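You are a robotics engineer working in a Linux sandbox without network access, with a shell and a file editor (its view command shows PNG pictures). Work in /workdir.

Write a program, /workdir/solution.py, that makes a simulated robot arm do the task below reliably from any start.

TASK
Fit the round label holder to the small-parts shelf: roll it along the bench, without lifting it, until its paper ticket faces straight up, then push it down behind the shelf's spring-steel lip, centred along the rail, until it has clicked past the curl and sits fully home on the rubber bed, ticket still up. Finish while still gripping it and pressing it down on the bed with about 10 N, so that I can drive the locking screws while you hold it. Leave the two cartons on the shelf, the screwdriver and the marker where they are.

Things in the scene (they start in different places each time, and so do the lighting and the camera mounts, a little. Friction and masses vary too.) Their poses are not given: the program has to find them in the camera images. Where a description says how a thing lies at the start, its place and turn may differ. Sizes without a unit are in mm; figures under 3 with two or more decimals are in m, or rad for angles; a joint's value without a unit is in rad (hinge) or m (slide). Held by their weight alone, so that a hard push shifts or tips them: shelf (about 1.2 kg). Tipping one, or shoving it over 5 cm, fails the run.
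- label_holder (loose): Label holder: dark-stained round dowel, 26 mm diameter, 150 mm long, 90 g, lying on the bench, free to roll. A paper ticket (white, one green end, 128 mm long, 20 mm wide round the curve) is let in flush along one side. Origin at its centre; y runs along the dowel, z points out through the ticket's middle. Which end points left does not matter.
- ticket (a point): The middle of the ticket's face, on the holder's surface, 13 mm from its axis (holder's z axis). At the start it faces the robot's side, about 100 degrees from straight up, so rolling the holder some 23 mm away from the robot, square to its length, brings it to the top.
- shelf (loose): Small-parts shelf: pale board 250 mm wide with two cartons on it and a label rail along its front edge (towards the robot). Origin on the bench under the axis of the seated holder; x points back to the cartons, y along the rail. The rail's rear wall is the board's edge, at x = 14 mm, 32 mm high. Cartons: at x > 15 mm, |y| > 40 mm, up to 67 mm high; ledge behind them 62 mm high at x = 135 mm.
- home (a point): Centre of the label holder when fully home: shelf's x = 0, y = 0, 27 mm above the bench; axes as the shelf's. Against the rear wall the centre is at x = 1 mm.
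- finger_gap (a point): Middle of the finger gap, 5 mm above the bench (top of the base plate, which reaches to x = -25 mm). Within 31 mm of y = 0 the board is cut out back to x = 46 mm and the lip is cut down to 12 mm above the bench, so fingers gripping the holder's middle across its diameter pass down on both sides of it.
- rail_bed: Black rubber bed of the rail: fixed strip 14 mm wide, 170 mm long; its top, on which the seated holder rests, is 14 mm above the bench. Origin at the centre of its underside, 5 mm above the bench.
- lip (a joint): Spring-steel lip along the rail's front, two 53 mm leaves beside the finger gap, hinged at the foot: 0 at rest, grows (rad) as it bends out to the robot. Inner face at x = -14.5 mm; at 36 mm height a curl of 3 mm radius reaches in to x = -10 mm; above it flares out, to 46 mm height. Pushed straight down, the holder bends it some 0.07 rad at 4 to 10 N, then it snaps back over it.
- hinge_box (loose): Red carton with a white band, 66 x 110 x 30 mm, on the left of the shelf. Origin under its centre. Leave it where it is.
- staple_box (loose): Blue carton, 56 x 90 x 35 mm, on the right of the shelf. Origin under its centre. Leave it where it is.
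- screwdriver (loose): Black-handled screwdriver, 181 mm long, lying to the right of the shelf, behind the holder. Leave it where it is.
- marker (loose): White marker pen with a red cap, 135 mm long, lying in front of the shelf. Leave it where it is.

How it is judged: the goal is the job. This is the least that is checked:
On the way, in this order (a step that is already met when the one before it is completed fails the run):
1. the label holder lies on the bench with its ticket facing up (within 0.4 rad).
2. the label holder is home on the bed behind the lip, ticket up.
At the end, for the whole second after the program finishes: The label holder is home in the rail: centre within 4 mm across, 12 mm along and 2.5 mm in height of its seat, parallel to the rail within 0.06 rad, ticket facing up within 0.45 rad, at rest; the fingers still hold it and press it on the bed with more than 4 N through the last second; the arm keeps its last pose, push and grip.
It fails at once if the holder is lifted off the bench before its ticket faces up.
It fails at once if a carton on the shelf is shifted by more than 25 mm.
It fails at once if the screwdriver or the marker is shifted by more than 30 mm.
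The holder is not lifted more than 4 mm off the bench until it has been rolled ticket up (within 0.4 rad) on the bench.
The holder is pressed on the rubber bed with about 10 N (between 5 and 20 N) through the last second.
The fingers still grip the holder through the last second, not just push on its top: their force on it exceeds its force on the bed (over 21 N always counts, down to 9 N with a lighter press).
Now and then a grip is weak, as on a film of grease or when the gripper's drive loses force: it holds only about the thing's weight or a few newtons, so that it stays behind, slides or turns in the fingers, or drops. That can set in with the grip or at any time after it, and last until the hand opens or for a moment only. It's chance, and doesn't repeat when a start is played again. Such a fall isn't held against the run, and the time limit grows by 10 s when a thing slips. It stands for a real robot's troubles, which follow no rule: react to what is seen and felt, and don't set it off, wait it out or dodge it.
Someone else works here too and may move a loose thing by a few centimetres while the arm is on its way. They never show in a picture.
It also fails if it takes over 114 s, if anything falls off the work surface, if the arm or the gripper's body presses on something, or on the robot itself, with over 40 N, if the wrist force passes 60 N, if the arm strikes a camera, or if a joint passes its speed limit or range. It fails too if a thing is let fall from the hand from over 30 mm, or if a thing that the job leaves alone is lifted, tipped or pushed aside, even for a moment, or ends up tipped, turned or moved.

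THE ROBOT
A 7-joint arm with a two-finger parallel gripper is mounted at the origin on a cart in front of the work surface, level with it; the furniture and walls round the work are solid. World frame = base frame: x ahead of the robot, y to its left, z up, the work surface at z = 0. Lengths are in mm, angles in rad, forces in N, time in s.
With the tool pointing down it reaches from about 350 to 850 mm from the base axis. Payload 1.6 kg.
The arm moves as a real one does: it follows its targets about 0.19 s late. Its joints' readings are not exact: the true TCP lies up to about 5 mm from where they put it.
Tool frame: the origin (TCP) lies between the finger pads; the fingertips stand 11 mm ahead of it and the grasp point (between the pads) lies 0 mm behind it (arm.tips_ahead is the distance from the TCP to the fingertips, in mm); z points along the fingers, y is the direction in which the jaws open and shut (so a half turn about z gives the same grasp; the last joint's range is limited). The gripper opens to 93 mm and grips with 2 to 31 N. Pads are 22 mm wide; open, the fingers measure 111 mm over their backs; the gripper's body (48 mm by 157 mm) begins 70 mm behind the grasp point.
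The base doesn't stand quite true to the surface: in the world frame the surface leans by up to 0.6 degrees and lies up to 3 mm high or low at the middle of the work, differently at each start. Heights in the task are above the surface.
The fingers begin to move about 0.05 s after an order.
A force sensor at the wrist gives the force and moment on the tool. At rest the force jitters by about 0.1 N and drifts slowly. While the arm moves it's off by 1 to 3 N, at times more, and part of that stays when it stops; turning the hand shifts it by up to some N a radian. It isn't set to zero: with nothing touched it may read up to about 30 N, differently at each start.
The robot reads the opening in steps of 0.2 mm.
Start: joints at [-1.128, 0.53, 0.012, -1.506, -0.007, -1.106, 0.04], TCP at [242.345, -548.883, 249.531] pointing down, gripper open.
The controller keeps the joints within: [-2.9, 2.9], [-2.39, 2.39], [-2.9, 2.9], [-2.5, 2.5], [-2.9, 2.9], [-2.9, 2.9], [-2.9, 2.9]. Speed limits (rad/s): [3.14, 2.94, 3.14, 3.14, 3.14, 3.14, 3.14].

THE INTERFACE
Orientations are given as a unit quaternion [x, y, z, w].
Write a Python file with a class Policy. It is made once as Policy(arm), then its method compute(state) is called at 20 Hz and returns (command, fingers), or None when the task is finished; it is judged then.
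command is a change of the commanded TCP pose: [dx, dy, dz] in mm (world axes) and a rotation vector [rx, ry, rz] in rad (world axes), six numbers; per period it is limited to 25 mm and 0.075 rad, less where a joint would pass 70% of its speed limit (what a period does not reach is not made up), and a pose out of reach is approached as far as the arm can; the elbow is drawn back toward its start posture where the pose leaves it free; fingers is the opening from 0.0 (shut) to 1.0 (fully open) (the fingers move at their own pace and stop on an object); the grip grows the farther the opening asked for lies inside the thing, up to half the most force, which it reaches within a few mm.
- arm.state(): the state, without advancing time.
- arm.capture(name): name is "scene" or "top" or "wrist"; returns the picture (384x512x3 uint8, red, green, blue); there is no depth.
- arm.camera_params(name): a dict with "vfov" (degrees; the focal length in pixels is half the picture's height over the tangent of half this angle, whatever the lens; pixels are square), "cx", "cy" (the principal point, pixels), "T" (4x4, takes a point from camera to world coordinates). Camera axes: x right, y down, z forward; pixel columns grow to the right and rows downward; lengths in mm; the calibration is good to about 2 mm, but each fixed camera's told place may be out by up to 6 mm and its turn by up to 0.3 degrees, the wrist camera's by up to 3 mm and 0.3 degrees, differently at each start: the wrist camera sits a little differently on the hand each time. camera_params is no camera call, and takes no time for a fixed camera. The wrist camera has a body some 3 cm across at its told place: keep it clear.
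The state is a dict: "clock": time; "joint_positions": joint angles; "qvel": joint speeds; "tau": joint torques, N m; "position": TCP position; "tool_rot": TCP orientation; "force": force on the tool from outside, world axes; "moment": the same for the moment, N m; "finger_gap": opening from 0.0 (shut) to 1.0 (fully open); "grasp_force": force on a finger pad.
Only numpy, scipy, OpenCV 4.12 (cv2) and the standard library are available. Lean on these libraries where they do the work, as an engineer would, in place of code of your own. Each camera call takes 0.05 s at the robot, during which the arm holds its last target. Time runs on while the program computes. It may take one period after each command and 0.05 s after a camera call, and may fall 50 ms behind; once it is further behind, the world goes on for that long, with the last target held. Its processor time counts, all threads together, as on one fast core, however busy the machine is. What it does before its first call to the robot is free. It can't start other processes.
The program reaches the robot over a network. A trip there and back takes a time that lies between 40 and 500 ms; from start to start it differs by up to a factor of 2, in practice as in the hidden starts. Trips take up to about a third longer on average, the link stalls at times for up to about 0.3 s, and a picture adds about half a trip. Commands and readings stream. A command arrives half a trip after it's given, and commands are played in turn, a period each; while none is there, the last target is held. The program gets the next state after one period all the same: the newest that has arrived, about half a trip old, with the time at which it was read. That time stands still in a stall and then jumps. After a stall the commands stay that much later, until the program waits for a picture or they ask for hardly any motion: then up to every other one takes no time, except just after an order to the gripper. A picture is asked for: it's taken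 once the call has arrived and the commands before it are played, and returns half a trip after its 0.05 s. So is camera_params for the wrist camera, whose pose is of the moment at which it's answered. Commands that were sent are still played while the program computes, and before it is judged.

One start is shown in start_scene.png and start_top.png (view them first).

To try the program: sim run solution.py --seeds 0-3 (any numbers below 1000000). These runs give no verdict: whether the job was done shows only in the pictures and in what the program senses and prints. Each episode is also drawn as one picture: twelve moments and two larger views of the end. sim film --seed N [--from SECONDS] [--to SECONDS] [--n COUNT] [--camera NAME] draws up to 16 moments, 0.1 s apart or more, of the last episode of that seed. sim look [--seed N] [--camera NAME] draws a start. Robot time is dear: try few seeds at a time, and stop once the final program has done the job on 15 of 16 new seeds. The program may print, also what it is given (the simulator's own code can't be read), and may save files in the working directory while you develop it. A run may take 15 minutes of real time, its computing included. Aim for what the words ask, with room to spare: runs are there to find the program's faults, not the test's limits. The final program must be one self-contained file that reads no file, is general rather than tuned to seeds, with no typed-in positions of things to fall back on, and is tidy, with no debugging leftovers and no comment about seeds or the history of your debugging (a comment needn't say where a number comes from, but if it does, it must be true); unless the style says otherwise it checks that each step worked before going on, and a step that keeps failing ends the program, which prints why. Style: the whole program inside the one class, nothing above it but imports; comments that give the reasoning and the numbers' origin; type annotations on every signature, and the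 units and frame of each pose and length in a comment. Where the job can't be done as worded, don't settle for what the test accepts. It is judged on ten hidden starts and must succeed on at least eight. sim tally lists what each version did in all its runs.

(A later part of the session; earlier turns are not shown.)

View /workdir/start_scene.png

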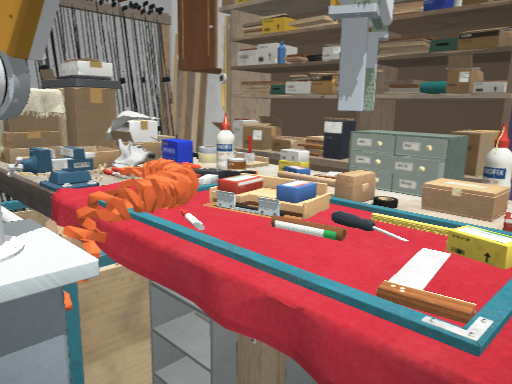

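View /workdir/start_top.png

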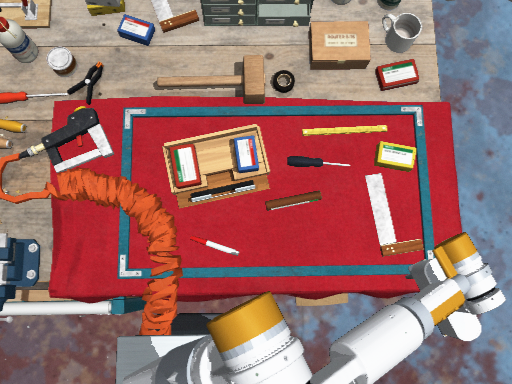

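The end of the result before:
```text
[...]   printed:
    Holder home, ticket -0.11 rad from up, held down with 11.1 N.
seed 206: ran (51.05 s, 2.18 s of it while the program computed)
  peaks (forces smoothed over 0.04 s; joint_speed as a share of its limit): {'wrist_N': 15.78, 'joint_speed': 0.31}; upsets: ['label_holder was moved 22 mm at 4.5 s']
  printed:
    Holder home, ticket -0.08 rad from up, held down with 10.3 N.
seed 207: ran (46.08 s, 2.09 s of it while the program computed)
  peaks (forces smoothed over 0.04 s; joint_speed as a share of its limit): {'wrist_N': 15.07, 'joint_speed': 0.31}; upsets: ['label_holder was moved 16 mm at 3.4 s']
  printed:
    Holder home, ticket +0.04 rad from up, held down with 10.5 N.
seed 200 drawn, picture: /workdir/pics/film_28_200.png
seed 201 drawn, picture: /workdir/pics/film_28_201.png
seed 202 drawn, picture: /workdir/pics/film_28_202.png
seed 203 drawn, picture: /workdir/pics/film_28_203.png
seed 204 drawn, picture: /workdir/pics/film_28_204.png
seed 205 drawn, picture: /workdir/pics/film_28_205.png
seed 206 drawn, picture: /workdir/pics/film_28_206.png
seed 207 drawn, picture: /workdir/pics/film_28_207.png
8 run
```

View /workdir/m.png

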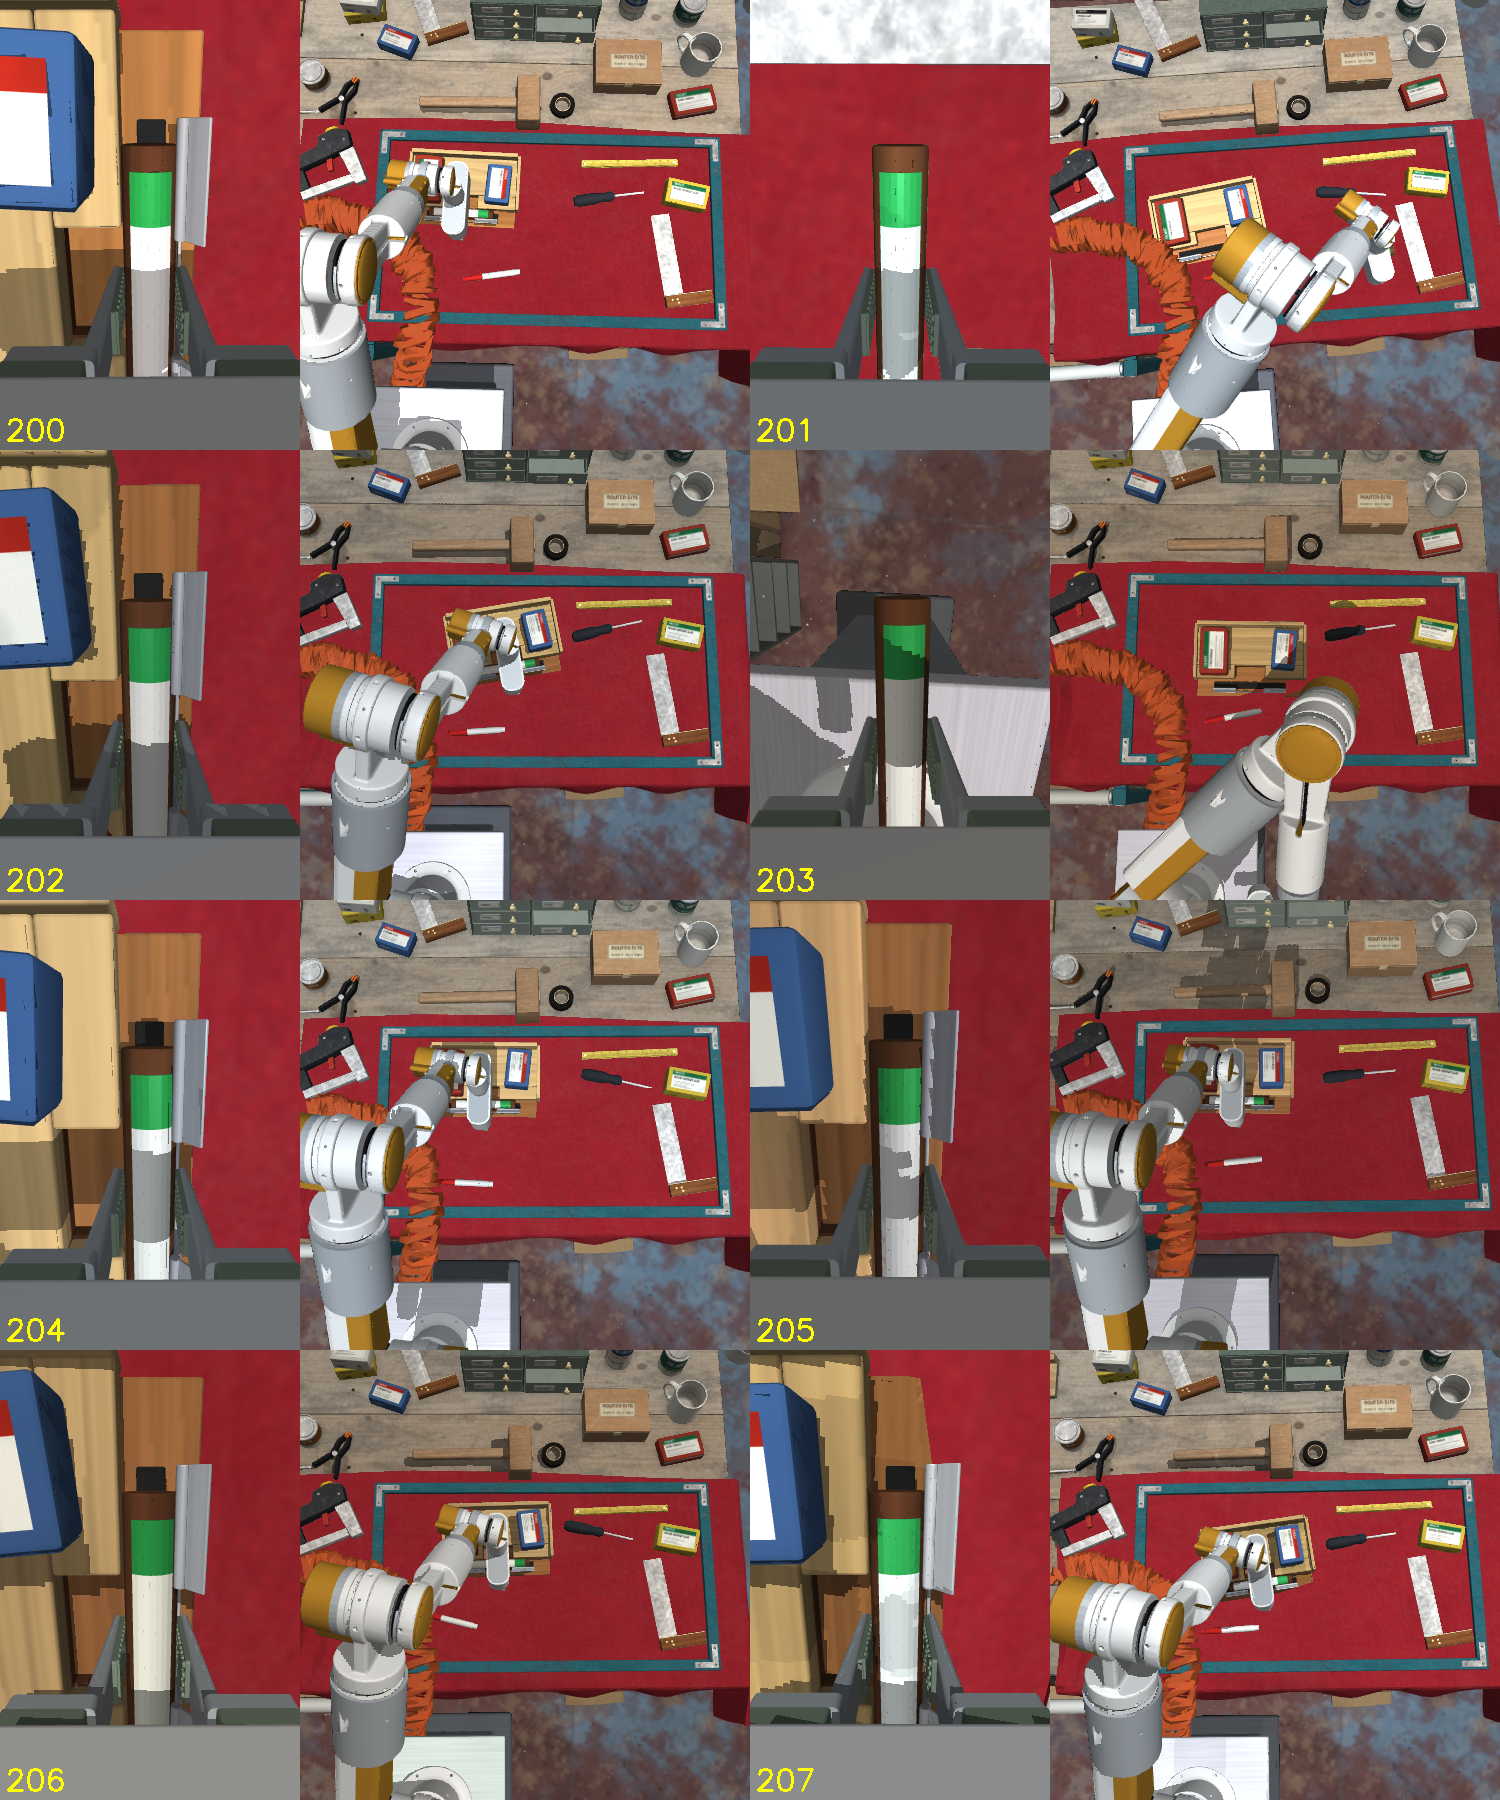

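```bash
cd /workdir; cp dbg.py fE.py; cat >> fE.py <<'E'
    nl=0
    def _look(s):
        v=yield from super()._look()
        s.nl+=s.held is not None
        return v
    def hook(s,r): return None if s.nl>=3 else r
E
sim run fE.py --seeds 201,203 | tee out.txt; python3 - <<'E'
import pickle,re
P=[]
for f in re.findall(r'd/r\d+.pkl',open('out.txt').read()): P+=pickle.load(open(f,'rb'))[1][-3:]
pickle.dump(([],P),open('d/x.pkl','wb'))
E
python3 show.py d/x.pkl
```

View /workdir/m.png

```text
seed 201: ran (47.43 s, 1.54 s of it while the program computed)
  peaks (forces smoothed over 0.04 s; joint_speed as a share of its limit): {'wrist_N': 16.1, 'joint_speed': 0.3}
  printed:
    d/r25013392.pkl
    5.7   _calibrate [-1.043 -0.937 -1.417  0.    -0.    -0.   ] d [-1.  -0.9 -1.4] [1.  1.  0.8 1. ]
    5.7   _fit_holder [ 414.813 -413.936    6.155    0.143    0.       0.   ] d [ 0.4  0.3 -6.8] [1. 1. 1. 1.]
    5.7   ticket -1.67
    10.2 touch True load 1.8 dz -0.18
    15.0   _calibrate [-0.813 -0.934 -1.756  0.    -0.     0.   ] d [-0.8 -0.9 -1.8] [0.6 1.  0.8 1. ]
    15.0   _fit_holder [ 426.266 -411.016    6.3      0.152    0.       0.   ] d [-2.3 -1.6  0.1] [0.8 1.  1.  1. ]
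    15.0   ticket -0.90
    18.8 touch True load 1.6 dz -0.18
    25.0   _calibrate [-1.398 -1.064 -0.991  0.    -0.    -0.   ] d [-1.4 -1.1 -1. ] [1. 1. 1. 1.]
    25.0   _fit_holder [ 437.742 -411.188    6.342    0.142    0.001   -0.   ] d [-0.  -4.9  0. ] [1. 1. 1. 1.]
    25.0   ticket 0.02
    33.2   _fit_shelf [488.469 -53.647  -6.361   0.121  -0.      0.   ] d [-0.9  0.6  0.3] [0.8 1.  0.9]
    33.2   _fit_holder [429.296 -56.298  84.161   0.127  -0.108  -0.   ] d [ 0.4 -0.  -3.7] [0.4 0.4 1.  0. ]
    33.2   ticket 0.01
    35.7   _check_shelf [488.633 -52.99   -6.361   0.121   0.      0.   ] d [ 0.2  0.7 -0. ] [1. 1. 1.]
    43.5 touch True load 8.5 dz -1.51
    44.3 press [-3.522  1.644 10.583] at [ 0.171 -0.02  25.479] grip 15.5
    44.9   _check_shelf [488.274 -53.655  -6.361   0.121   0.      0.   ] d [-0.4 -0.7 -0. ] [1. 1. 1.]
    44.9   ticket 0.04
    44.9   _find_in_rail [488.415 -52.335  20.898   0.132   0.     -0.001] d [-0.2  1.3  0.3] [1.  0.  0.9 0.9]
    Holder home, ticket -0.00 rad from up, held down with 9.7 N.
seed 203: ran (39.55 s, 1.86 s of it while the program computed)
  peaks (forces smoothed over 0.04 s; joint_speed as a share of its limit): {'wrist_N': 10.34, 'joint_speed': 0.27}; upsets: ['label_holder was moved 23 mm at 3.9 s']
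  printed:
    d/r120013392.pkl
    6.7   _calibrate [-1.607 -0.137 -0.29   0.     0.    -0.   ] d [-1.6 -0.1 -0.3] [0.6 1.  1.  0. ]
    6.7   _fit_holder [ 379.249 -237.659   12.195    0.297   -0.       0.   ] d [-1.6  0.3 -0.8] [1. 1. 1. 1.]
    6.7   ticket -1.67
    11.0 touch True load 2.2 dz 0.35
    16.1   _calibrate [-1.213 -0.054 -0.413  0.    -0.     0.   ] d [-1.2 -0.1 -0.4] [0.8 1.  0.8 1. ]
    16.1   _fit_holder [ 391.024 -233.722   12.121    0.291    0.       0.   ] d [-1.6 -2.2 -0.1] [0.8 1.  1.  1. ]
    16.1   ticket -0.86
    19.9 touch True load 2.3 dz 0.44
    26.6   _calibrate [-1.946 -0.053  0.615 -0.     0.    -0.   ] d [-1.9 -0.1  0.6] [1. 1. 1. 1.]
    26.6   _fit_holder [ 402.219 -232.157   12.488    0.296    0.      -0.   ] d [ 0.5 -4.6  0.4] [1. 1. 1. 1.]
    26.6   ticket -0.09
    33.2   _fit_shelf [ 481.999 -143.709   -1.167   -0.015   -0.       0.   ] d [-0.9 -4.8 -0.7] [0. 1. 1.]
    35.5   _fit_shelf [ 481.722 -143.857   -1.094   -0.015   -0.       0.   ] d [-0.2 -4.4 -0.6] [0.  0.6 1. ]
    37.9   _fit_shelf [ 483.696 -140.794   -5.336   -0.015   -0.       0.   ] d [-0.2 -6.8 -4.8] [0.4 0.4 1. ]
seed 201 drawn, picture: /workdir/pics/film_30_201.png
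seed 203 drawn, picture: /workdir/pics/film_30_203.png
2 run
```

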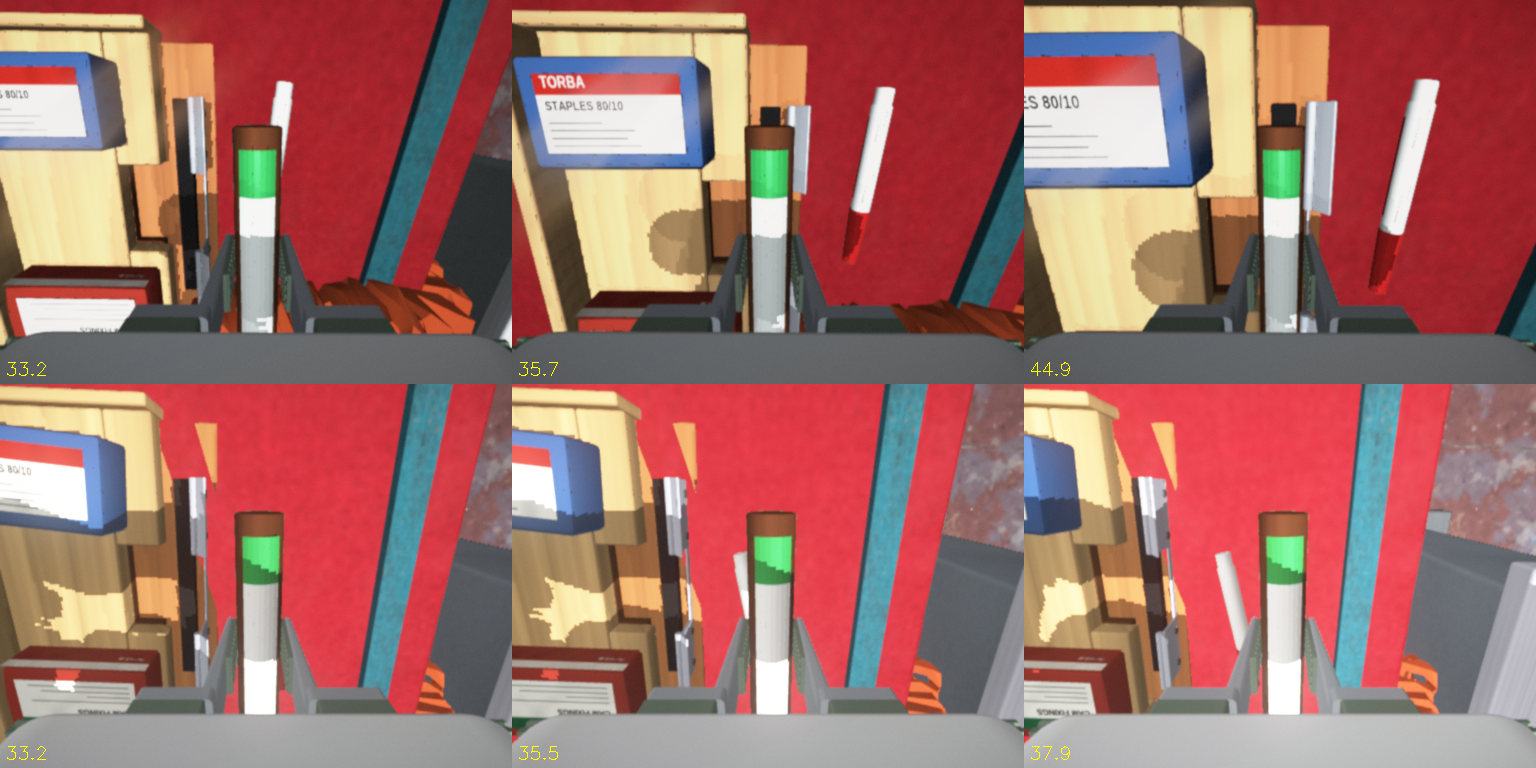

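```bash
cd /workdir; cat > t5.py <<'E'
from off import *
for f,t,sh in [(25013392,33.2,[488.47,-53.6,-6.4,.121]),(25013392,35.7,[488.6,-53,-6.4,.121]),(120013392,33.2,[482,-141,-4,-.015])]:
    p=[p for p in pickle.load(open(f'd/r{f}.pkl','rb'))[1] if abs(float(p[0])-t)<.3][0]
    s=Policy(A(p));v=s._wrist_view()
    for x in (2,5,10):
      for im in (p[1],cv2.cvtColor(p[1],cv2.COLOR_RGB2HSV)):
        print(f,x,*s._sample(im,s._project(v,s._pose(sh),np.array([[[x,y,14] for y in(-89,-83,-80,-75,-60,-20,20,81,90)]])))[0])
E
python3 t5.py; grep -n "def _carry" -A42 solution.py; grep -n "def _fit_shelf" -A85 solution.py
```

```text
25013392 2 [231 158 101] [92 69 56] [100  77  63] [106  82  67] [75 61 54] [34 33 35] [18 17 17] [23 21 22] [151  95  59]
25013392 2 [ 13 143 231] [11 98 92] [ 12  93 100] [ 12  94 106] [10 69 75] [130  13  35] [43 18 18] [160  23  23] [ 12 155 151]
25013392 5 [238 169 107] [85 66 53] [94 72 59] [105  80  66] [84 68 60] [34 33 34] [22 22 22] [28 26 25] [148  93  57]
25013392 5 [ 14 140 238] [12 95 85] [11 95 94] [ 11  94 105] [10 74 84] [121  10  34] [ 0  5 22] [ 3 17 28] [ 12 157 148]
25013392 10 [237 168 105] [238 170 108] [237 168 108] [237 170 110] [236 169 111] [229 155  96] [135  85  51] [230 155  96] [176 112  68]
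25013392 10 [ 14 142 237] [ 14 139 238] [ 14 139 237] [ 14 137 237] [ 14 135 236] [ 13 148 229] [ 12 158 135] [ 13 148 230] [ 12 156 176]
25013392 2 [229 154  96] [34 34 34] [33 32 33] [33 32 32] [134  79  50] [ 99 219 133] [177 186 186] [176 183 182] [174 182 182]
25013392 2 [ 13 148 229] [79 16 36] [17  9 33] [60  6 33] [ 10 160 134] [ 69 140 219] [ 89  12 186] [ 83  11 183] [ 88  12 182]
25013392 5 [233 160 102] [32 32 31] [34 33 33] [32 31 31] [131  78  51] [100 209 128] [177 186 184] [172 181 180] [172 180 179]
25013392 5 [ 13 143 233] [90 10 32] [13 10 34] [73 12 32] [ 10 156 131] [ 68 134 209] [ 84  12 186] [ 86  12 181] [ 85  11 180]
25013392 10 [237 166 105] [234 160 100] [229 153  96] [229 153  95] [104  60  38] [151 214 169] [166 174 173] [162 169 168] [163 169 168]
25013392 10 [ 14 142 237] [ 14 146 234] [ 13 148 229] [ 13 149 229] [ 10 161 104] [ 69  75 214] [ 85  12 174] [ 84  11 169] [ 85  10 169]
120013392 2 [221  66  74] [68 52 49] [64 49 45] [60 43 42] [55 43 41] [50 38 36] [70 60 58] [43 39 37] [147  98  64]
120013392 2 [178 179 221] [ 4 71 68] [ 6 78 64] [ 3 77 60] [ 5 65 55] [ 5 75 50] [ 6 45 70] [11 34 43] [ 12 144 147]
120013392 5 [222  65  74] [77 63 60] [77 63 59] [75 62 59] [55 42 40] [50 38 35] [70 59 56] [42 39 37] [153 103  67]
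120013392 5 [178 180 222] [ 6 57 77] [ 5 57 77] [ 5 56 75] [ 5 69 55] [ 6 79 50] [ 6 49 70] [13 32 42] [ 13 144 153]
120013392 10 [231 118  89] [242 176 111] [217 148  93] [205 139  89] [148  97  62] [147  95  59] [181 118  73] [145  95  60] [146  96  63]
120013392 10 [  6 156 231] [ 15 137 242] [ 14 146 217] [ 13 145 205] [ 12 147 148] [ 12 153 147] [ 12 152 181] [ 12 148 145] [ 12 144 146]
246:    def _carry(self) -> Generator:
247-        """Bring the holder over the rail, by way of the bench in front of the shelf.
248-
249-        Should it drop there, it can be picked up again. The holder and the shelf are
250-        measured in the same picture, so the camera's errors drop out of their offset.
251-        """
252-        yield from self._rise_to(self.CARRY_Z + self.GRIP_RISE)
253-        for _ in range(6):
254-            yield from self._move(self._over_rail(self.STAND_OFF_X, self.CARRY_Z), 220)
255-            view = yield from self._look()
256-            # The bed's top is about as high as the holder's axis was on the bench. The
257-            # hand hides part of the shelf, so half the full score will do.
258-            seen = self._search_shelf(view, np.r_[self.shelf[:2], self.holder[2]], 110, 0.5)
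259-            seen = None if seen is None else self._fit_shelf(view, seen)
260-            if seen is None:
261-                # If it was moved towards the robot, the holder hides it: draw back 25 mm.
262-                self.shelf[:3] -= 25 * self._level(self.shelf)[:3, 0]
263-                continue
264-            moved = np.linalg.norm(seen[:2] - self.shelf[:2]) > 12  # mm: a finger may hide the bed
265-            self.shelf = seen
266-            if moved:
267-                continue
268-            self._measure_hold(view)
269-            yield from self._move(self._over_rail(self.SEAT_X, self.HOVER_Z))
270-            if self._check_shelf((yield from self._look())):
271-                self.tare = self._force()
272-                return
273-        raise self.StepFailed("the wrist camera cannot place the shelf")
274-
275-    def _measure_hold(self, view: SimpleNamespace) -> None:
276-        """Update the holder's pose in the hand from a view of it against the cloth."""
277-        expected = self._place(self.target @ self.held)
278-        seen = self._fit_holder(view, expected, [3, 3, 4, 0.02, 0.1])
279-        if seen is None:
280-            raise self.StepFailed("the holder is not seen in the fingers")
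281-        # 4 mm down is half way off the pads. The rail levels a tilt of up to 0.15 rad,
282-        # which dips an end by half its clearance over the curl.
283-        if expected[2] - seen[2] > 4 or abs(seen[4]) > 0.15 or not abs(seen[5]) < 0.3:
284-            raise self.StepFailed("the holder has slid or turned in the fingers")
285-        self.held = np.linalg.inv(self.target) @ self._level(seen)
286-
287-    def _push_home(self) -> Generator:
288-        """Push the holder down past the curl until the bed stops it."""
649:    def _fit_shelf(self, view: SimpleNamespace, guess: np.ndarray) -> np.ndarray | None:
650-        """The shelf's place, near the place `guess`, from a view of the whole bed; or None."""
651-        # The bed's ends and rear edge, mm in the shelf frame. The lip hides its front edge,
652-        # and folds of the cloth may hide the base plate's.
653-        edges = [([-3, 85 * side, 14], [5, 85 * side, 14], [0, side, 0], self.BLACK, self.WOOD)
654-                 for side in (-1, 1)]
655-        edges.append(([7, -80, 14], [7, 80, 14], [1, 0, 0], self.BLACK, self.WOOD))
656-        place, shares = self._fit(view, edges, guess, [9, 9, 4, 0.1, 1e-4, 1e-4], 14)
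657-        # The far end gives only the height, which stays as guessed if that end is hidden.
658-        return place if min(shares[0], shares[2]) > 0.5 else None
659-
660-    def _check_shelf(self, view: SimpleNamespace) -> bool:
661-        """From over the rail, refine the shelf's place; False if it is no longer there."""
662-        # The bed's right end (mm, shelf frame) shows past the holder, straight below the camera.
663-        edges = [([7 * side, -83, 14], [7 * side, -79, 14], [side, 0, 0], self.BLACK, self.WOOD)
664-                 for side in (-1, 1)]
665-        edges.append(([-5, -85, 14], [5, -85, 14], [0, -1, 0], self.BLACK, self.WOOD))
666-        place, shares = self._fit(view, edges, self.shelf, [3, 3, 1e-2, 1e-4, 1e-4, 1e-4], 5)
667-        found = shares[:2].max() > 0.5 and shares[2] > 0.5
668-        if found:
669-            self.shelf = place
670-        return found
671-
672-    def _fit_holder(self, view: SimpleNamespace, guess: np.ndarray,
673-                    spread: Sequence[float]) -> np.ndarray | None:
674-        """The holder's place from its outline on the cloth, or None; `guess`, `spread` as in _fit."""
675-        guess = np.r_[guess[:5], 0.0]
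676-        eye = np.linalg.solve(self._pose(guess), view.pose)[:3, 3]  # mm, holder frame
677-        facing = np.arctan2(eye[0], eye[2])
678-        grazing = np.arccos(self.RADIUS / np.hypot(eye[0], eye[2]))
679-        shrink = 0.987  # the outline looks this much smaller, going by heights found by touch
680-        sides, ends = [], []
681-        for side in (-1, 1):
682-            angle, y = facing + side * grazing, side * self.HALF_LENGTH * shrink
683-            sides.append((shrink * self._skin(angle, -70), shrink * self._skin(angle, 70),
684-                          self._skin(angle, 0) / self.RADIUS, self.NOT_CLOTH, self.CLOTH))
685-            # Where an end face shows, its far rim is the outline.
686-            rim = facing + np.pi * (side * eye[1] > self.HALF_LENGTH)
687-            ends.append((self._skin(rim - 0.25, y), self._skin(rim + 0.25, y),
688-                         [0, side, 0], self.NOT_CLOTH, self.CLOTH))
689-        place, shares = self._fit(view, sides + ends, guess, [*spread, 1e-4], 10)
690-        if shares[:2].max() < 0.25 or shares[2:].max() < 0.5:
691-            return None
692-        place[5] = self._ticket_angle(view, place)
693-        return place
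694-
695-    def _find_in_rail(self, view: SimpleNamespace) -> np.ndarray | None:
696-        """The holder's place if it is home, lies on the curl or is wedged between; else None.
697-
698-        Brown on brown it has no outline, so this goes by the ticket, whose size tells
699-        the height.
700-        """
701-        self._check_shelf(view)
702-        arc, end = self.TICKET_ARC, self.TICKET_END
703-        proud = np.array([1.03, 1.01, 1.03])  # the ticket looks this much wider and longer
704-        # Its edges, mm in the holder's frame.
705-        ends = [(proud * self._skin(-0.25, side * end), proud * self._skin(0.25, side * end),
706-                 [0, side, 0], self.PAPER, self.NOT_PAPER) for side in (-1, 1)]
707-        for rest in ((self.SEAT_X, 0.0, self.HOME_Z), self.PERCH):
708-            guess = self._place(self._level(self.shelf) @ self._pose(rest))
709-            guess[5] = self._ticket_angle(view, guess)
710-            if np.isnan(guess[5]):
711-                continue
712-            # A long edge more than 1.3 rad from the top merges with the outline.
713-            sides = [(proud * self._skin(side * arc, 4 - end), proud * self._skin(side * arc, end - 4),
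714-                      [side * np.cos(arc), 0, -np.sin(arc)], self.PAPER, self.NOT_PAPER)
715-                     for side in (-1, 1) if abs(guess[5] + side * arc) < 1.3]
716-            place, shares = self._fit(view, ends + sides, guess, [0.05, 9, 6, 0.01, 1e-3, 0.3], 12)
717-            # The hand may hide the half at +y. The rests are 11.6 mm apart, so 8 mm
718-            # round each leaves no height out.
719-            if shares[0] > 0.5 and (shares[2:] > 0.3).any() and abs(place[2] - guess[2]) < 8:
720-                place[2] = np.clip(place[2], self.shelf[2] + self.HOME_Z, self.shelf[2] + self.PERCH[2])
721-                return place
722-        return None
723-
724-    def _ticket_angle(self, view: SimpleNamespace, place: np.ndarray) -> float:
725-        """The roll (rad) that best explains the paper seen on a holder at `place`; NaN if none is."""
726-        frame = self._pose(place[:5])
727-        eye = np.linalg.solve(frame, view.pose)[:3, 3]  # mm, holder frame
728-        # Lines along the visible side, evenly spaced in the picture. The median along
729-        # each leaves out the fingers; only the half at -y is never hidden in the hand.
730-        angles = np.arctan2(eye[0], eye[2]) + np.arcsin(np.linspace(-0.93, 0.93, 120))
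731-        skin = np.array([np.linspace(self._skin(a, -58), self._skin(a, -5), 25) for a in angles])
732-        paper = np.median(self._sample(view.masks[self.PAPER], self._project(view, frame, skin)), axis=1)
733-        if paper.sum() < 2:
734-            return np.nan
```

```bash
cd /workdir; python3 - <<'E'
from ed import edit
edit([
("BLACK, DOWEL, NOT_CLOTH, NOT_PAPER, DULL, VIVID = range(9)","BLACK, DOWEL, RUBBER, WARM, NOT_CLOTH, NOT_PAPER, DULL, VIVID = range(11)"),
("saturation 90 and value 65;","saturation 98 and value 106;"),
(("        masks = np.float32(","        # For each class that can lie"),'''        # The bed, sheen and all, and what borders it: the plate, or a fold of the cloth.
        rubber = black | ((val < 140) & (sat < 118))
        warm = (wood | (sat > 130)) & ~rubber
        masks = np.float32([cloth, wood, paper, black, wood | paper, rubber, warm, ~cloth, ~paper,
                            sat < 115, sat >= 115])
'''),
("self.WOOD: red - blue","self.WARM: red - blue"),
("self.BLACK, self.WOOD)","self.RUBBER, self.WARM)"),
("# here it is seen against the cloth and does not hide the bed","# from here neither it nor a finger hides the bed"),
(("    def _carry(","    def _push_home("),'''    def _carry(self) -> Generator:
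        """Bring the holder over the rail, by way of the bench in front of the shelf.

        From there the whole bed shows, and a holder that drops can be picked up again.
        """
        yield from self._rise_to(self.CARRY_Z + self.GRIP_RISE)
        extra = 0.0  # mm of further stand-off
        for _ in range(5):
            yield from self._move(self._over_rail(self.STAND_OFF_X - extra, self.CARRY_Z), 220)
            view = yield from self._look()
            self._check_hold(view)
            # The bed's top is about as high as the holder's axis was on the bench. The
            # hand hides part of the shelf, so half the full score will do.
            seen = self._search_shelf(view, np.r_[self.shelf[:2], self.holder[2]], 70, 0.5)
            seen = None if seen is None else self._fit_shelf(view, seen)
            if seen is None and extra:
                break
            # If it was moved towards the robot, the holder hides it: draw back, once.
            extra = 40.0 if seen is None else 0.0
            if seen is None:
                continue
            moved = np.linalg.norm(seen[:2] - self.shelf[:2]) > 12  # mm: a finger may hide the bed
            self.shelf = seen
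            if moved:
                continue
            yield from self._move(self._over_rail(self.SEAT_X, self.HOVER_Z))
            if self._check_shelf((yield from self._look())):
                self.tare = self._force()
                return
        self.overview = None  # calls for a new survey
        raise self.StepFailed("the wrist camera cannot place the shelf")

    def _check_hold(self, view: SimpleNamespace) -> None:
        """Check that the holder still sits in the hand as it was gripped."""
        expected = self._place(self.target @ self.held)
        seen = self._fit_ticket(view, expected)
        # 4 mm down is half way off the pads; a tilt shows as a change of height too.
        if seen is None or abs(expected[2] - seen[2]) > 4 or abs(seen[5]) > 0.3:
            raise self.StepFailed("the holder has slid or turned in the fingers")

'''),
("        if np.linalg.norm(left_at - self.holder[:2]) > 40:","        if self.overview is None or np.linalg.norm(left_at - self.holder[:2]) > 40:"),
("self._fit_holder(view, seen, [9, 9, 3, 0.2, 0.002])","self._fit_holder(view, seen)"),
(("    def _fit_holder(","        eye = np.linalg.solve(self._pose(guess)"),'''    def _fit_holder(self, view: SimpleNamespace, guess: np.ndarray) -> np.ndarray | None:
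        """The holder's place, near the level place `guess`, from its outline on the cloth; or None."""
'''),
("[*spread, 1e-4], 10)","[9, 9, 3, 0.2, 0.002, 1e-4], 12)"),
(("    def _find_in_rail(","    def _ticket_angle("),'''    def _find_in_rail(self, view: SimpleNamespace) -> np.ndarray | None:
        """The holder's place if it is home, lies on the curl or is wedged between; else None."""
        self._check_shelf(view)  # the push may have nudged it
        for rest in ((self.SEAT_X, 0.0, self.HOME_Z), self.PERCH):
            guess = self._place(self._level(self.shelf) @ self._pose(rest))
            place = self._fit_ticket(view, guess)
            # The rests are 11.6 mm apart, so 8 mm round each leaves no height out.
            if place is not None and abs(place[2] - guess[2]) < 8:
                place[2] = np.clip(place[2], self.shelf[2] + self.HOME_Z, self.shelf[2] + self.PERCH[2])
                return place
        return None

    def _fit_ticket(self, view: SimpleNamespace, guess: np.ndarray) -> np.ndarray | None:
        """The holder's place from its ticket alone, whatever lies behind it; or None.

        The ticket's size tells the height. Sideways the place `guess` must be right, as
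        it is between the jaws or in the rail: a shift that way would pass for a roll.
        """
        guess = np.r_[guess[:5], self._ticket_angle(view, guess)]
        if np.isnan(guess[5]):
            return None
        arc, end = self.TICKET_ARC, self.TICKET_END
        proud = np.array([1.03, 1.01, 1.03])  # the ticket looks this much wider and longer
        # Its edges, mm in the holder's frame; one over 1.3 rad from the top merges with the outline.
        ends = [(proud * self._skin(-0.25, side * end), proud * self._skin(0.25, side * end),
                 [0, side, 0], self.PAPER, self.NOT_PAPER) for side in (-1, 1)]
        sides = [(proud * self._skin(side * arc, 4 - end), proud * self._skin(side * arc, end - 4),
                  [side * np.cos(arc), 0, -np.sin(arc)], self.PAPER, self.NOT_PAPER)
                 for side in (-1, 1) if abs(guess[5] + side * arc) < 1.3]
        place, shares = self._fit(view, ends + sides, guess, [0.05, 9, 6, 0.01, 1e-3, 0.3], 12)
        # The hand may hide the half at +y.
        return place if shares[0] > 0.5 and (shares[2:] > 0.3).any() else None

'''),
])
E
cat > t4.py <<'E'
from off import *
import glob,sys
class Q(Policy):
    def _fit(s,*a):
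        r=super()._fit(*a); s.sh=r[1].round(1); s.last=r[0].copy(); return r
_m=cv2.minMaxLoc; S=[]
def mm(a): r=_m(a); S.append(r[1]); return r
cv2.minMaxLoc=mm
def sc(): m=max(S); S.clear(); return '%.2f'%m
for f in sys.argv[1:] or sorted(glob.glob('d/r*.pkl')):
    print(f); pics=pickle.load(open(f,'rb'))[1][:14]
    for p in pics:
        s=Q(A(p)); v=s._wrist_view(); T=s._tool()
        if p[2]['vfov']<50:
            m=np.array([520,-170,13.]); s._search_shelf(v,m,450,0);a=sc();s._search_holder(v,m,450,0); print(' top',a,sc()); continue
        s.shelf=p[4]
        rel=np.linalg.solve(s._level(s.shelf),T)[:3,3]
        if s.state['finger_gap']<.35 and rel[2]>45:
            g=s._place(T@np.linalg.inv(s._hand(s._pose([0,0,3])))); r=s._fit_ticket(v,g); print(' ',p[0],'hold',None if r is None else (r-g).round(2),s.sh)
        if np.hypot(*rel[:2])<15:
            o=s.shelf;print(' ',p[0],'check',s._check_shelf(v),s.sh,(s.shelf-o)[:2],end=' ')
            if rel[2]<45 or s.state['finger_gap']>.35:
                r=s._find_in_rail(v); print('rail',r is not None,np.linalg.solve(s._level(s.shelf),s._pose(s.last))[:3,3],end='')
            print()
        elif s.state['finger_gap']<.35:
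            g=s._search_shelf(v,np.r_[s.shelf[:2],p[5][2]],70,.5); print('      shelf',sc(),None if g is None else s._fit_shelf(v,g),s.sh)
E
python3 t4.py
```

```text
d/r120013392.pkl
 top 0.93 0.99
  33.2 hold [-0.03  1.51 -1.49 -0.    0.   -0.07] [1.  0.  0.8 0.8]
      shelf 0.41 None [1.  0.  0.8 0.8]
  35.5 hold [-0.03  1.43 -1.2  -0.    0.   -0.07] [1.  0.  0.8 0.8]
  35.5 check False [0. 0. 0.] [0. 0.] 
  37.9 hold [-0.03  1.34 -0.84 -0.    0.   -0.06] [1.  0.  0.8 0.8]
      shelf 0.45 None [1.  0.  0.8 0.8]
d/r2088583.pkl
 top 0.98 0.99
  36.4 hold [-0.06  0.78 -1.37 -0.    0.    0.02] [1.  0.  0.9 0.9]
      shelf 0.78 [ 522.297 -181.674   -2.766    0.101   -0.       0.   ] [1. 1. 1.]
  39.4 hold [-0.08  0.78 -1.44 -0.    0.    0.02] [1.  0.  0.9 0.9]
  39.4 check True [1. 1. 1.] [0.227 0.396] 
  48.4 check True [1. 1. 1.] [-0.761 -0.569] rail True [ 0.3    1.762 27.727]
  52.6 check True [1. 1. 1.] [-0.032  0.254] rail True [ 0.298  1.342 28.311]
  58.3 check True [1. 1. 1.] [-0.01  -0.125] rail True [ 0.3    1.28  27.698]
  60.9 check True [1. 1. 1.] [ 0.016 -0.025] rail True [ 0.3    1.277 27.777]
d/r25013392.pkl
 top 0.87 0.99
  33.2 hold [-0.08  0.54 -1.81 -0.    0.    0.02] [1.  0.  0.9 0.9]
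      shelf 0.72 [488.479 -53.651  -6.41    0.121  -0.      0.   ] [1. 1. 1.]
  35.7 hold [-0.08  0.58 -2.01 -0.    0.    0.02] [1.  0.  0.9 0.9]
  35.7 check True [1. 1. 1.] [0.164 0.658] 
  44.9 check True [1. 1. 1.] [-0.359 -0.666] rail True [ 0.3    1.291 27.277]
d/r48088524.pkl
 top 0.98 0.99
  35.0 hold [-0.01  0.31 -1.93  0.    0.   -0.  ] [1.  0.  0.9 0.9]
      shelf 0.74 [526.387 -94.455   0.392  -0.019   0.     -0.   ] [1. 1. 1.]
  38.6 check True [1. 1. 1.] [0.411 0.047] rail True [ 2.799  1.862 38.124]
  48.1 check True [1. 1. 1.] [ 0.282 -0.408] rail True [ 0.3    1.133 27.096]
  51.2 check True [1. 1. 1.] [-0.175  0.509] rail True [ 0.3    0.991 27.471]
  58.7 check True [1. 1. 1.] [ 0.135 -0.455] rail True [ 0.299  1.292 25.231]
  61.7 check True [1. 1. 1.] [-0.135  0.248] rail True [ 0.266  1.073 27.442]
  69.1 check True [1. 1. 1.] [ 0.092 -0.31 ] rail True [ 0.3    1.118 25.95 ]
  71.6 check True [1. 1. 1.] [-0.018 -0.01 ] rail True [ 0.3    1.117 26.021]
d/r882560894.pkl
 top 0.97 1.00
  47.9 hold [ 0.01  0.38 -1.62 -0.    0.    0.02] [1.  0.  0.9 0.9]
      shelf 0.79 [ 511.417 -138.117   -3.727   -0.076    0.      -0.   ] [1. 1. 1.]
  50.9 hold [ 0.02  0.26 -1.03 -0.    0.    0.02] [1.  0.  0.9 0.9]
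  50.9 check True [1. 1. 1.] [0.346 0.167] 
  59.7 check True [1. 1. 1.] [ 0.123 -0.133] rail True [ 0.3    1.248 26.88 ]
  62.4 check True [1. 1. 1.] [-0.022  0.022] rail True [ 0.3    1.213 27.058]
  64.8 check True [1. 1. 1.] [ 0.016 -0.022] rail True [ 0.3    1.262 26.85 ]
d/r882560908.pkl
 top 0.96 0.99
  32.5 hold [ 0.1   0.97 -2.43  0.   -0.   -0.1 ] [1.  0.  0.9 0.8]
      shelf 0.70 [547.43  -99.401  -1.811  -0.076  -0.     -0.   ] [1.  0.8 1. ]
  35.0 hold [ 0.08  0.99 -2.68  0.   -0.   -0.1 ] [1.  0.  0.9 0.8]
  35.0 check True [1. 1. 1.] [-0.194  0.027] 
  42.8 check True [1. 1. 1.] [-0.432 -0.249] rail True [ 0.3    1.439 27.823]
  45.1 check True [1. 1. 1.] [-0.012  0.011] rail True [ 0.3    1.442 27.879]
  47.3 check True [1. 1. 1.] [ 0.02  -0.002] rail True [ 0.3    1.441 27.807]
d/r91012646.pkl
 top 0.91 0.98
  34.3 hold [-0.34  1.68 -2.89  0.    0.   -0.02] [1.  0.  0.9 0.9]
      shelf 0.50 None [1.  0.  0.3]
  36.3 hold [-0.35  1.71 -2.92  0.    0.   -0.02] [1.  0.  0.9 0.9]
      shelf 0.65 [523.36  -57.314  -1.928   0.202   0.      0.   ] [1. 0. 1.]
  38.4 hold [-0.34  1.65 -2.73  0.    0.   -0.02] [1.  0.  0.9 0.9]
      shelf 0.78 [524.332 -57.715  -6.218   0.202  -0.      0.   ] [1. 1. 1.]
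  40.9 hold [-0.34  1.69 -2.87  0.    0.   -0.02] [1.  0.  0.9 0.9]
  40.9 check True [1. 1. 1.] [-0.51   0.274] 
  50.3 check True [1. 1. 1.] [0.416 0.045] rail True [ 0.299  2.325 23.476]
  53.8 check True [1. 1. 1.] [-0.263  0.07 ] rail True [ 0.301  1.397 28.149]
  61.0 check True [1. 1. 1.] [ 0.207 -0.009] rail True [ 0.299  0.45  26.353]
  63.2 check True [1. 1. 1.] [0.016 0.003] rail True [ 0.3    0.447 26.493]
d/r91088733.pkl
 top 0.91 0.98
  33.6 hold [-0.28  1.36 -2.35  0.    0.   -0.01] [1.  0.  0.9 0.9]
      shelf 0.50 None [1.  0.  0.9 0.9]
  35.6 hold [-0.28  1.37 -2.33  0.    0.   -0.01] [1.  0.  0.9 0.9]
  35.6 check False [0. 0. 0.] [0. 0.] 
  37.7 hold [-0.27  1.35 -2.25  0.01  0.   -0.01] [1.  0.  0.9 0.9]
      shelf 0.71 [524.253 -57.647  -6.331   0.203  -0.     -0.   ] [1. 1. 1.]
  39.6 hold [-0.26  1.29 -2.06  0.    0.   -0.01] [1.  0.  0.9 0.9]
      shelf 0.64 [524.29  -57.831  -6.399   0.203  -0.     -0.   ] [0.6 0.6 1. ]
  56.4 hold [-0.35  1.67 -2.35  0.    0.   -0.01] [1.  0.  0.9 0.9]
      shelf 0.76 [524.419 -57.614  -6.586   0.203  -0.     -0.   ] [1. 1. 1.]
  59.2 hold [-0.36  1.72 -2.62  0.    0.   -0.01] [1.  0.  0.9 0.9]
  59.2 check True [1. 1. 1.] [-0.385  0.272] 
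  71.4 check True [1. 1. 1.] [-0.09  -0.005] rail True [ 0.302  0.358 32.771]
 top 0.62 0.82
d/r93088453.pkl
 top 0.94 0.99
 top 0.94 0.98
  61.8 hold [-0.05  0.64 -1.47  0.    0.    0.02] [1.  0.  0.9 0.9]
      shelf 0.74 [553.315 -59.354   0.495   0.04   -0.      0.   ] [1. 1. 1.]
  64.5 hold [-0.03  0.64 -1.58  0.    0.    0.02] [1.  0.  0.9 0.9]
  64.5 check True [1. 1. 1.] [0.027 0.154] 
  72.9 check True [1. 1. 1.] [-0.085 -0.391] rail True [ 0.3    2.17  26.479]
  75.2 check True [1. 1. 1.] [0.016 0.021] rail True [ 0.3    2.122 26.62 ]
```

```bash
cd /workdir; python3 - <<'E'
from ed import edit
edit([("[1.03, 1.01, 1.03]","[1.02, 1.01, 1.02]")])
from off import *
log,P=pickle.load(open('d/r120013392.pkl','rb'))
print('logged',P[-1][4]); s=Policy(A(P[0])); list(s._survey()); print('surveyed',s.shelf)
pickle.dump((log,[p[:4]+(s.shelf.copy(),p[5]) for p in P]),open('d/r120013392.pkl','wb'))
E
python3 t4.py > out.txt; head -9 out.txt; echo; grep -h hold out.txt | tr -d '[' | awk '{printf "%s ",$5}'; echo; grep -o 'rail.*' out.txt | tr -d '[]' | awk '{printf "%s:%s ",$2,$5}'; echo; sim run solution.py --seeds 201,203
```

```text
logged [ 404.913 -134.456    0.       0.02     0.       0.   ]
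surveyed [ 479.898 -132.956    0.       0.02     0.       0.   ]
d/r120013392.pkl
 top 0.93 0.99
  33.2 hold [-0.03  1.33 -0.14 -0.    0.   -0.07] [1.  0.  0.8 0.8]
      shelf 0.63 [ 482.782 -141.839   -3.755   -0.016   -0.       0.   ] [1. 1. 1.]
  35.5 hold [-0.02  1.25  0.15 -0.    0.   -0.07] [1.  0.  0.8 0.8]
      shelf 0.61 [ 482.863 -141.83    -3.861   -0.015   -0.       0.   ] [0.8 0.8 1. ]
  37.9 hold [-0.02  1.16  0.54 -0.    0.   -0.06] [1.  0.  0.8 0.8]
      shelf 0.51 None [0.4 0.4 1. ]
d/r2088583.pkl

-0.14 0.15 0.54 0. 0.03 -0.4 -0.65 -0.62 -0.28 0.33 -1.07 -1.28 -1.58 -1.41 -1.36 -1.4 -0.97 -0.98 -0.91 -0.58 -1.06 -1.21 -0.08 -0.27 
True:29.203 True:28.66 True:28.95 True:29.153 True:28.578 True:38.429 True:27.098 True:27.696 True:26.712 True:27.723 True:27.305 True:27.335 True:28.303 True:28.413 True:28.417 True:29.189 True:29.113 True:29.242 True:24.876 True:28.328 True:27.876 True:27.911 True:32.964 True:27.889 True:27.89 
seed 201: ran (50.84 s, 2.13 s of it while the program computed)
  peaks (forces smoothed over 0.04 s; joint_speed as a share of its limit): {'wrist_N': 15.52, 'joint_speed': 0.3}
  printed:
    Holder home, ticket -0.03 rad from up, held down with 9.4 N.
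seed 203: ran (48.97 s, 2.11 s of it while the program computed)
  peaks (forces smoothed over 0.04 s; joint_speed as a share of its limit): {'wrist_N': 14.62, 'joint_speed': 0.28}; upsets: ['label_holder was moved 23 mm at 4.5 s']
  printed:
    Holder home, ticket -0.04 rad from up, held down with 9.8 N.
seed 201 drawn, picture: /workdir/pics/film_32_201.png
seed 203 drawn, picture: /workdir/pics/film_32_203.png
2 run
```

```bash
cd /workdir; python3 - <<'E'
from ed import edit
edit([("70, 0.5)","70, 0.4)"),("so half the full score will do.","so a low score will do: the fit checks it."),
("[([-3, 85 * side, 14], [5, 85 * side, 14]","[([1, 85 * side, 14], [5, 85 * side, 14]")])
E
python3 t4.py | grep shelf; md5sum solution.py; sim run solution.py --seeds 300-307 | grep -v drawn; python3 ends.py 300 301 302 303 304 305 306 307
```

View /workdir/m.png

```text
      shelf 0.63 [ 482.837 -141.802   -3.931   -0.015   -0.       0.   ] [1. 1. 1.]
      shelf 0.61 [ 482.908 -141.78    -3.989   -0.015   -0.       0.   ] [1. 1. 1.]
      shelf 0.51 [ 482.551 -142.405   -3.17    -0.015   -0.       0.   ] [0.8 0.6 1. ]
      shelf 0.78 [ 522.384 -181.633   -3.027    0.101   -0.       0.   ] [1. 1. 1.]
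      shelf 0.72 [488.514 -53.71   -6.492   0.121   0.      0.   ] [1. 1. 1.]
      shelf 0.74 [526.378 -94.429   0.446  -0.019   0.     -0.   ] [1. 1. 1.]
      shelf 0.79 [ 511.439 -138.053   -3.785   -0.076    0.      -0.   ] [1. 1. 1.]
      shelf 0.70 [547.438 -99.319  -1.828  -0.076  -0.     -0.   ] [1. 1. 1.]
      shelf 0.50 None [1.  0.  0.3]
      shelf 0.65 [523.361 -57.295  -1.928   0.202   0.     -0.   ] [1. 0. 1.]
      shelf 0.78 [524.352 -57.688  -6.313   0.202  -0.      0.   ] [1. 1. 1.]
      shelf 0.50 None [1.  0.  0.9 0.9]
      shelf 0.71 [524.255 -57.65   -6.298   0.203  -0.      0.   ] [1. 1. 1.]
      shelf 0.64 [524.32  -57.827  -6.472   0.203  -0.     -0.   ] [1. 1. 1.]
      shelf 0.76 [524.378 -57.639  -6.421   0.203  -0.     -0.   ] [1. 1. 1.]
      shelf 0.74 [553.345 -59.365   0.405   0.04   -0.      0.   ] [1. 1. 1.]
65ca84e64e1d89341b731dbbf006a69e  solution.py
seed 300: ran (51.17 s, 1.88 s of it while the program computed)
  peaks (forces smoothed over 0.04 s; joint_speed as a share of its limit): {'wrist_N': 16.48, 'joint_speed': 0.28}; upsets: ['label_holder was moved 15 mm at 4.1 s']
  printed:
    Holder home, ticket +0.04 rad from up, held down with 9.5 N.
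seed 301: stopped at 114.01 s: out of time (114.01 s, 3.21 s of it while the program computed)
  peaks (forces smoothed over 0.04 s; joint_speed as a share of its limit): {'wrist_N': 10.55, 'joint_speed': 0.19}; upsets: ['label_holder was moved 23 mm at 4.0 s']
  printed:
    Attempt 1 failed at 89 s: rolling does not bring the ticket up.
seed 302: ran (55.19 s, 2.05 s of it while the program computed)
  peaks (forces smoothed over 0.04 s; joint_speed as a share of its limit): {'wrist_N': 19.24, 'joint_speed': 0.28}; upsets: ['label_holder was moved 35 mm at 3.7 s']
  printed:
    Holder home, ticket -0.10 rad from up, held down with 9.8 N.
seed 303: ran (42.56 s, 2.08 s of it while the program computed)
  peaks (forces smoothed over 0.04 s; joint_speed as a share of its limit): {'wrist_N': 12.92, 'joint_speed': 0.3}
  printed:
    Holder home, ticket -0.05 rad from up, held down with 9.9 N.
seed 304: ran (48.28 s, 2.27 s of it while the program computed)
  peaks (forces smoothed over 0.04 s; joint_speed as a share of its limit): {'wrist_N': 12.09, 'joint_speed': 0.29}
  printed:
    Holder home, ticket -0.01 rad from up, held down with 9.1 N.
seed 305: ran (44.83 s, 2.47 s of it while the program computed)
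  peaks (forces smoothed over 0.04 s; joint_speed as a share of its limit): {'wrist_N': 13.19, 'joint_speed': 0.29}; upsets: ['label_holder was moved 32 mm at 3.6 s']
  printed:
    Holder home, ticket -0.09 rad from up, held down with 10.8 N.
seed 306: ran (53.52 s, 2.25 s of it while the program computed)
  peaks (forces smoothed over 0.04 s; joint_speed as a share of its limit): {'wrist_N': 17.38, 'joint_speed': 0.3}; upsets: ['label_holder was moved 31 mm at 3.8 s']
  printed:
    Holder home, ticket +0.07 rad from up, held down with 9.4 N.
seed 307: ran (15.5 s, 9.38 s of it while the program computed)
  peaks (forces smoothed over 0.04 s; joint_speed as a share of its limit): {'wrist_N': 0.02, 'joint_speed': 0.0}
  printed:
    Attempt 1 failed at 0 s: the top camera sees no shelf.
    Attempt 2 failed at 0 s: the top camera sees no shelf.
    Attempt 3 failed at 0 s: the top camera sees no shelf.
    Attempt 4 failed at 0 s: the top camera sees no shelf.
    Attempt 5 failed at 0 s: the top camera sees no shelf.
    Attempt 6 failed at 0 s: the top camera sees no shelf.
    Stopping: the holder is not fitted, for the reasons above.
8 run
Traceback (most recent call last):
  File "/workdir/ends.py", line 4, in <module>
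    f=max(glob.glob(f'pics/film_*_{s}.png'),key=os.path.getmtime); a=cv2.imread(f)[675:]
ValueError: max() iterable argument is empty
```

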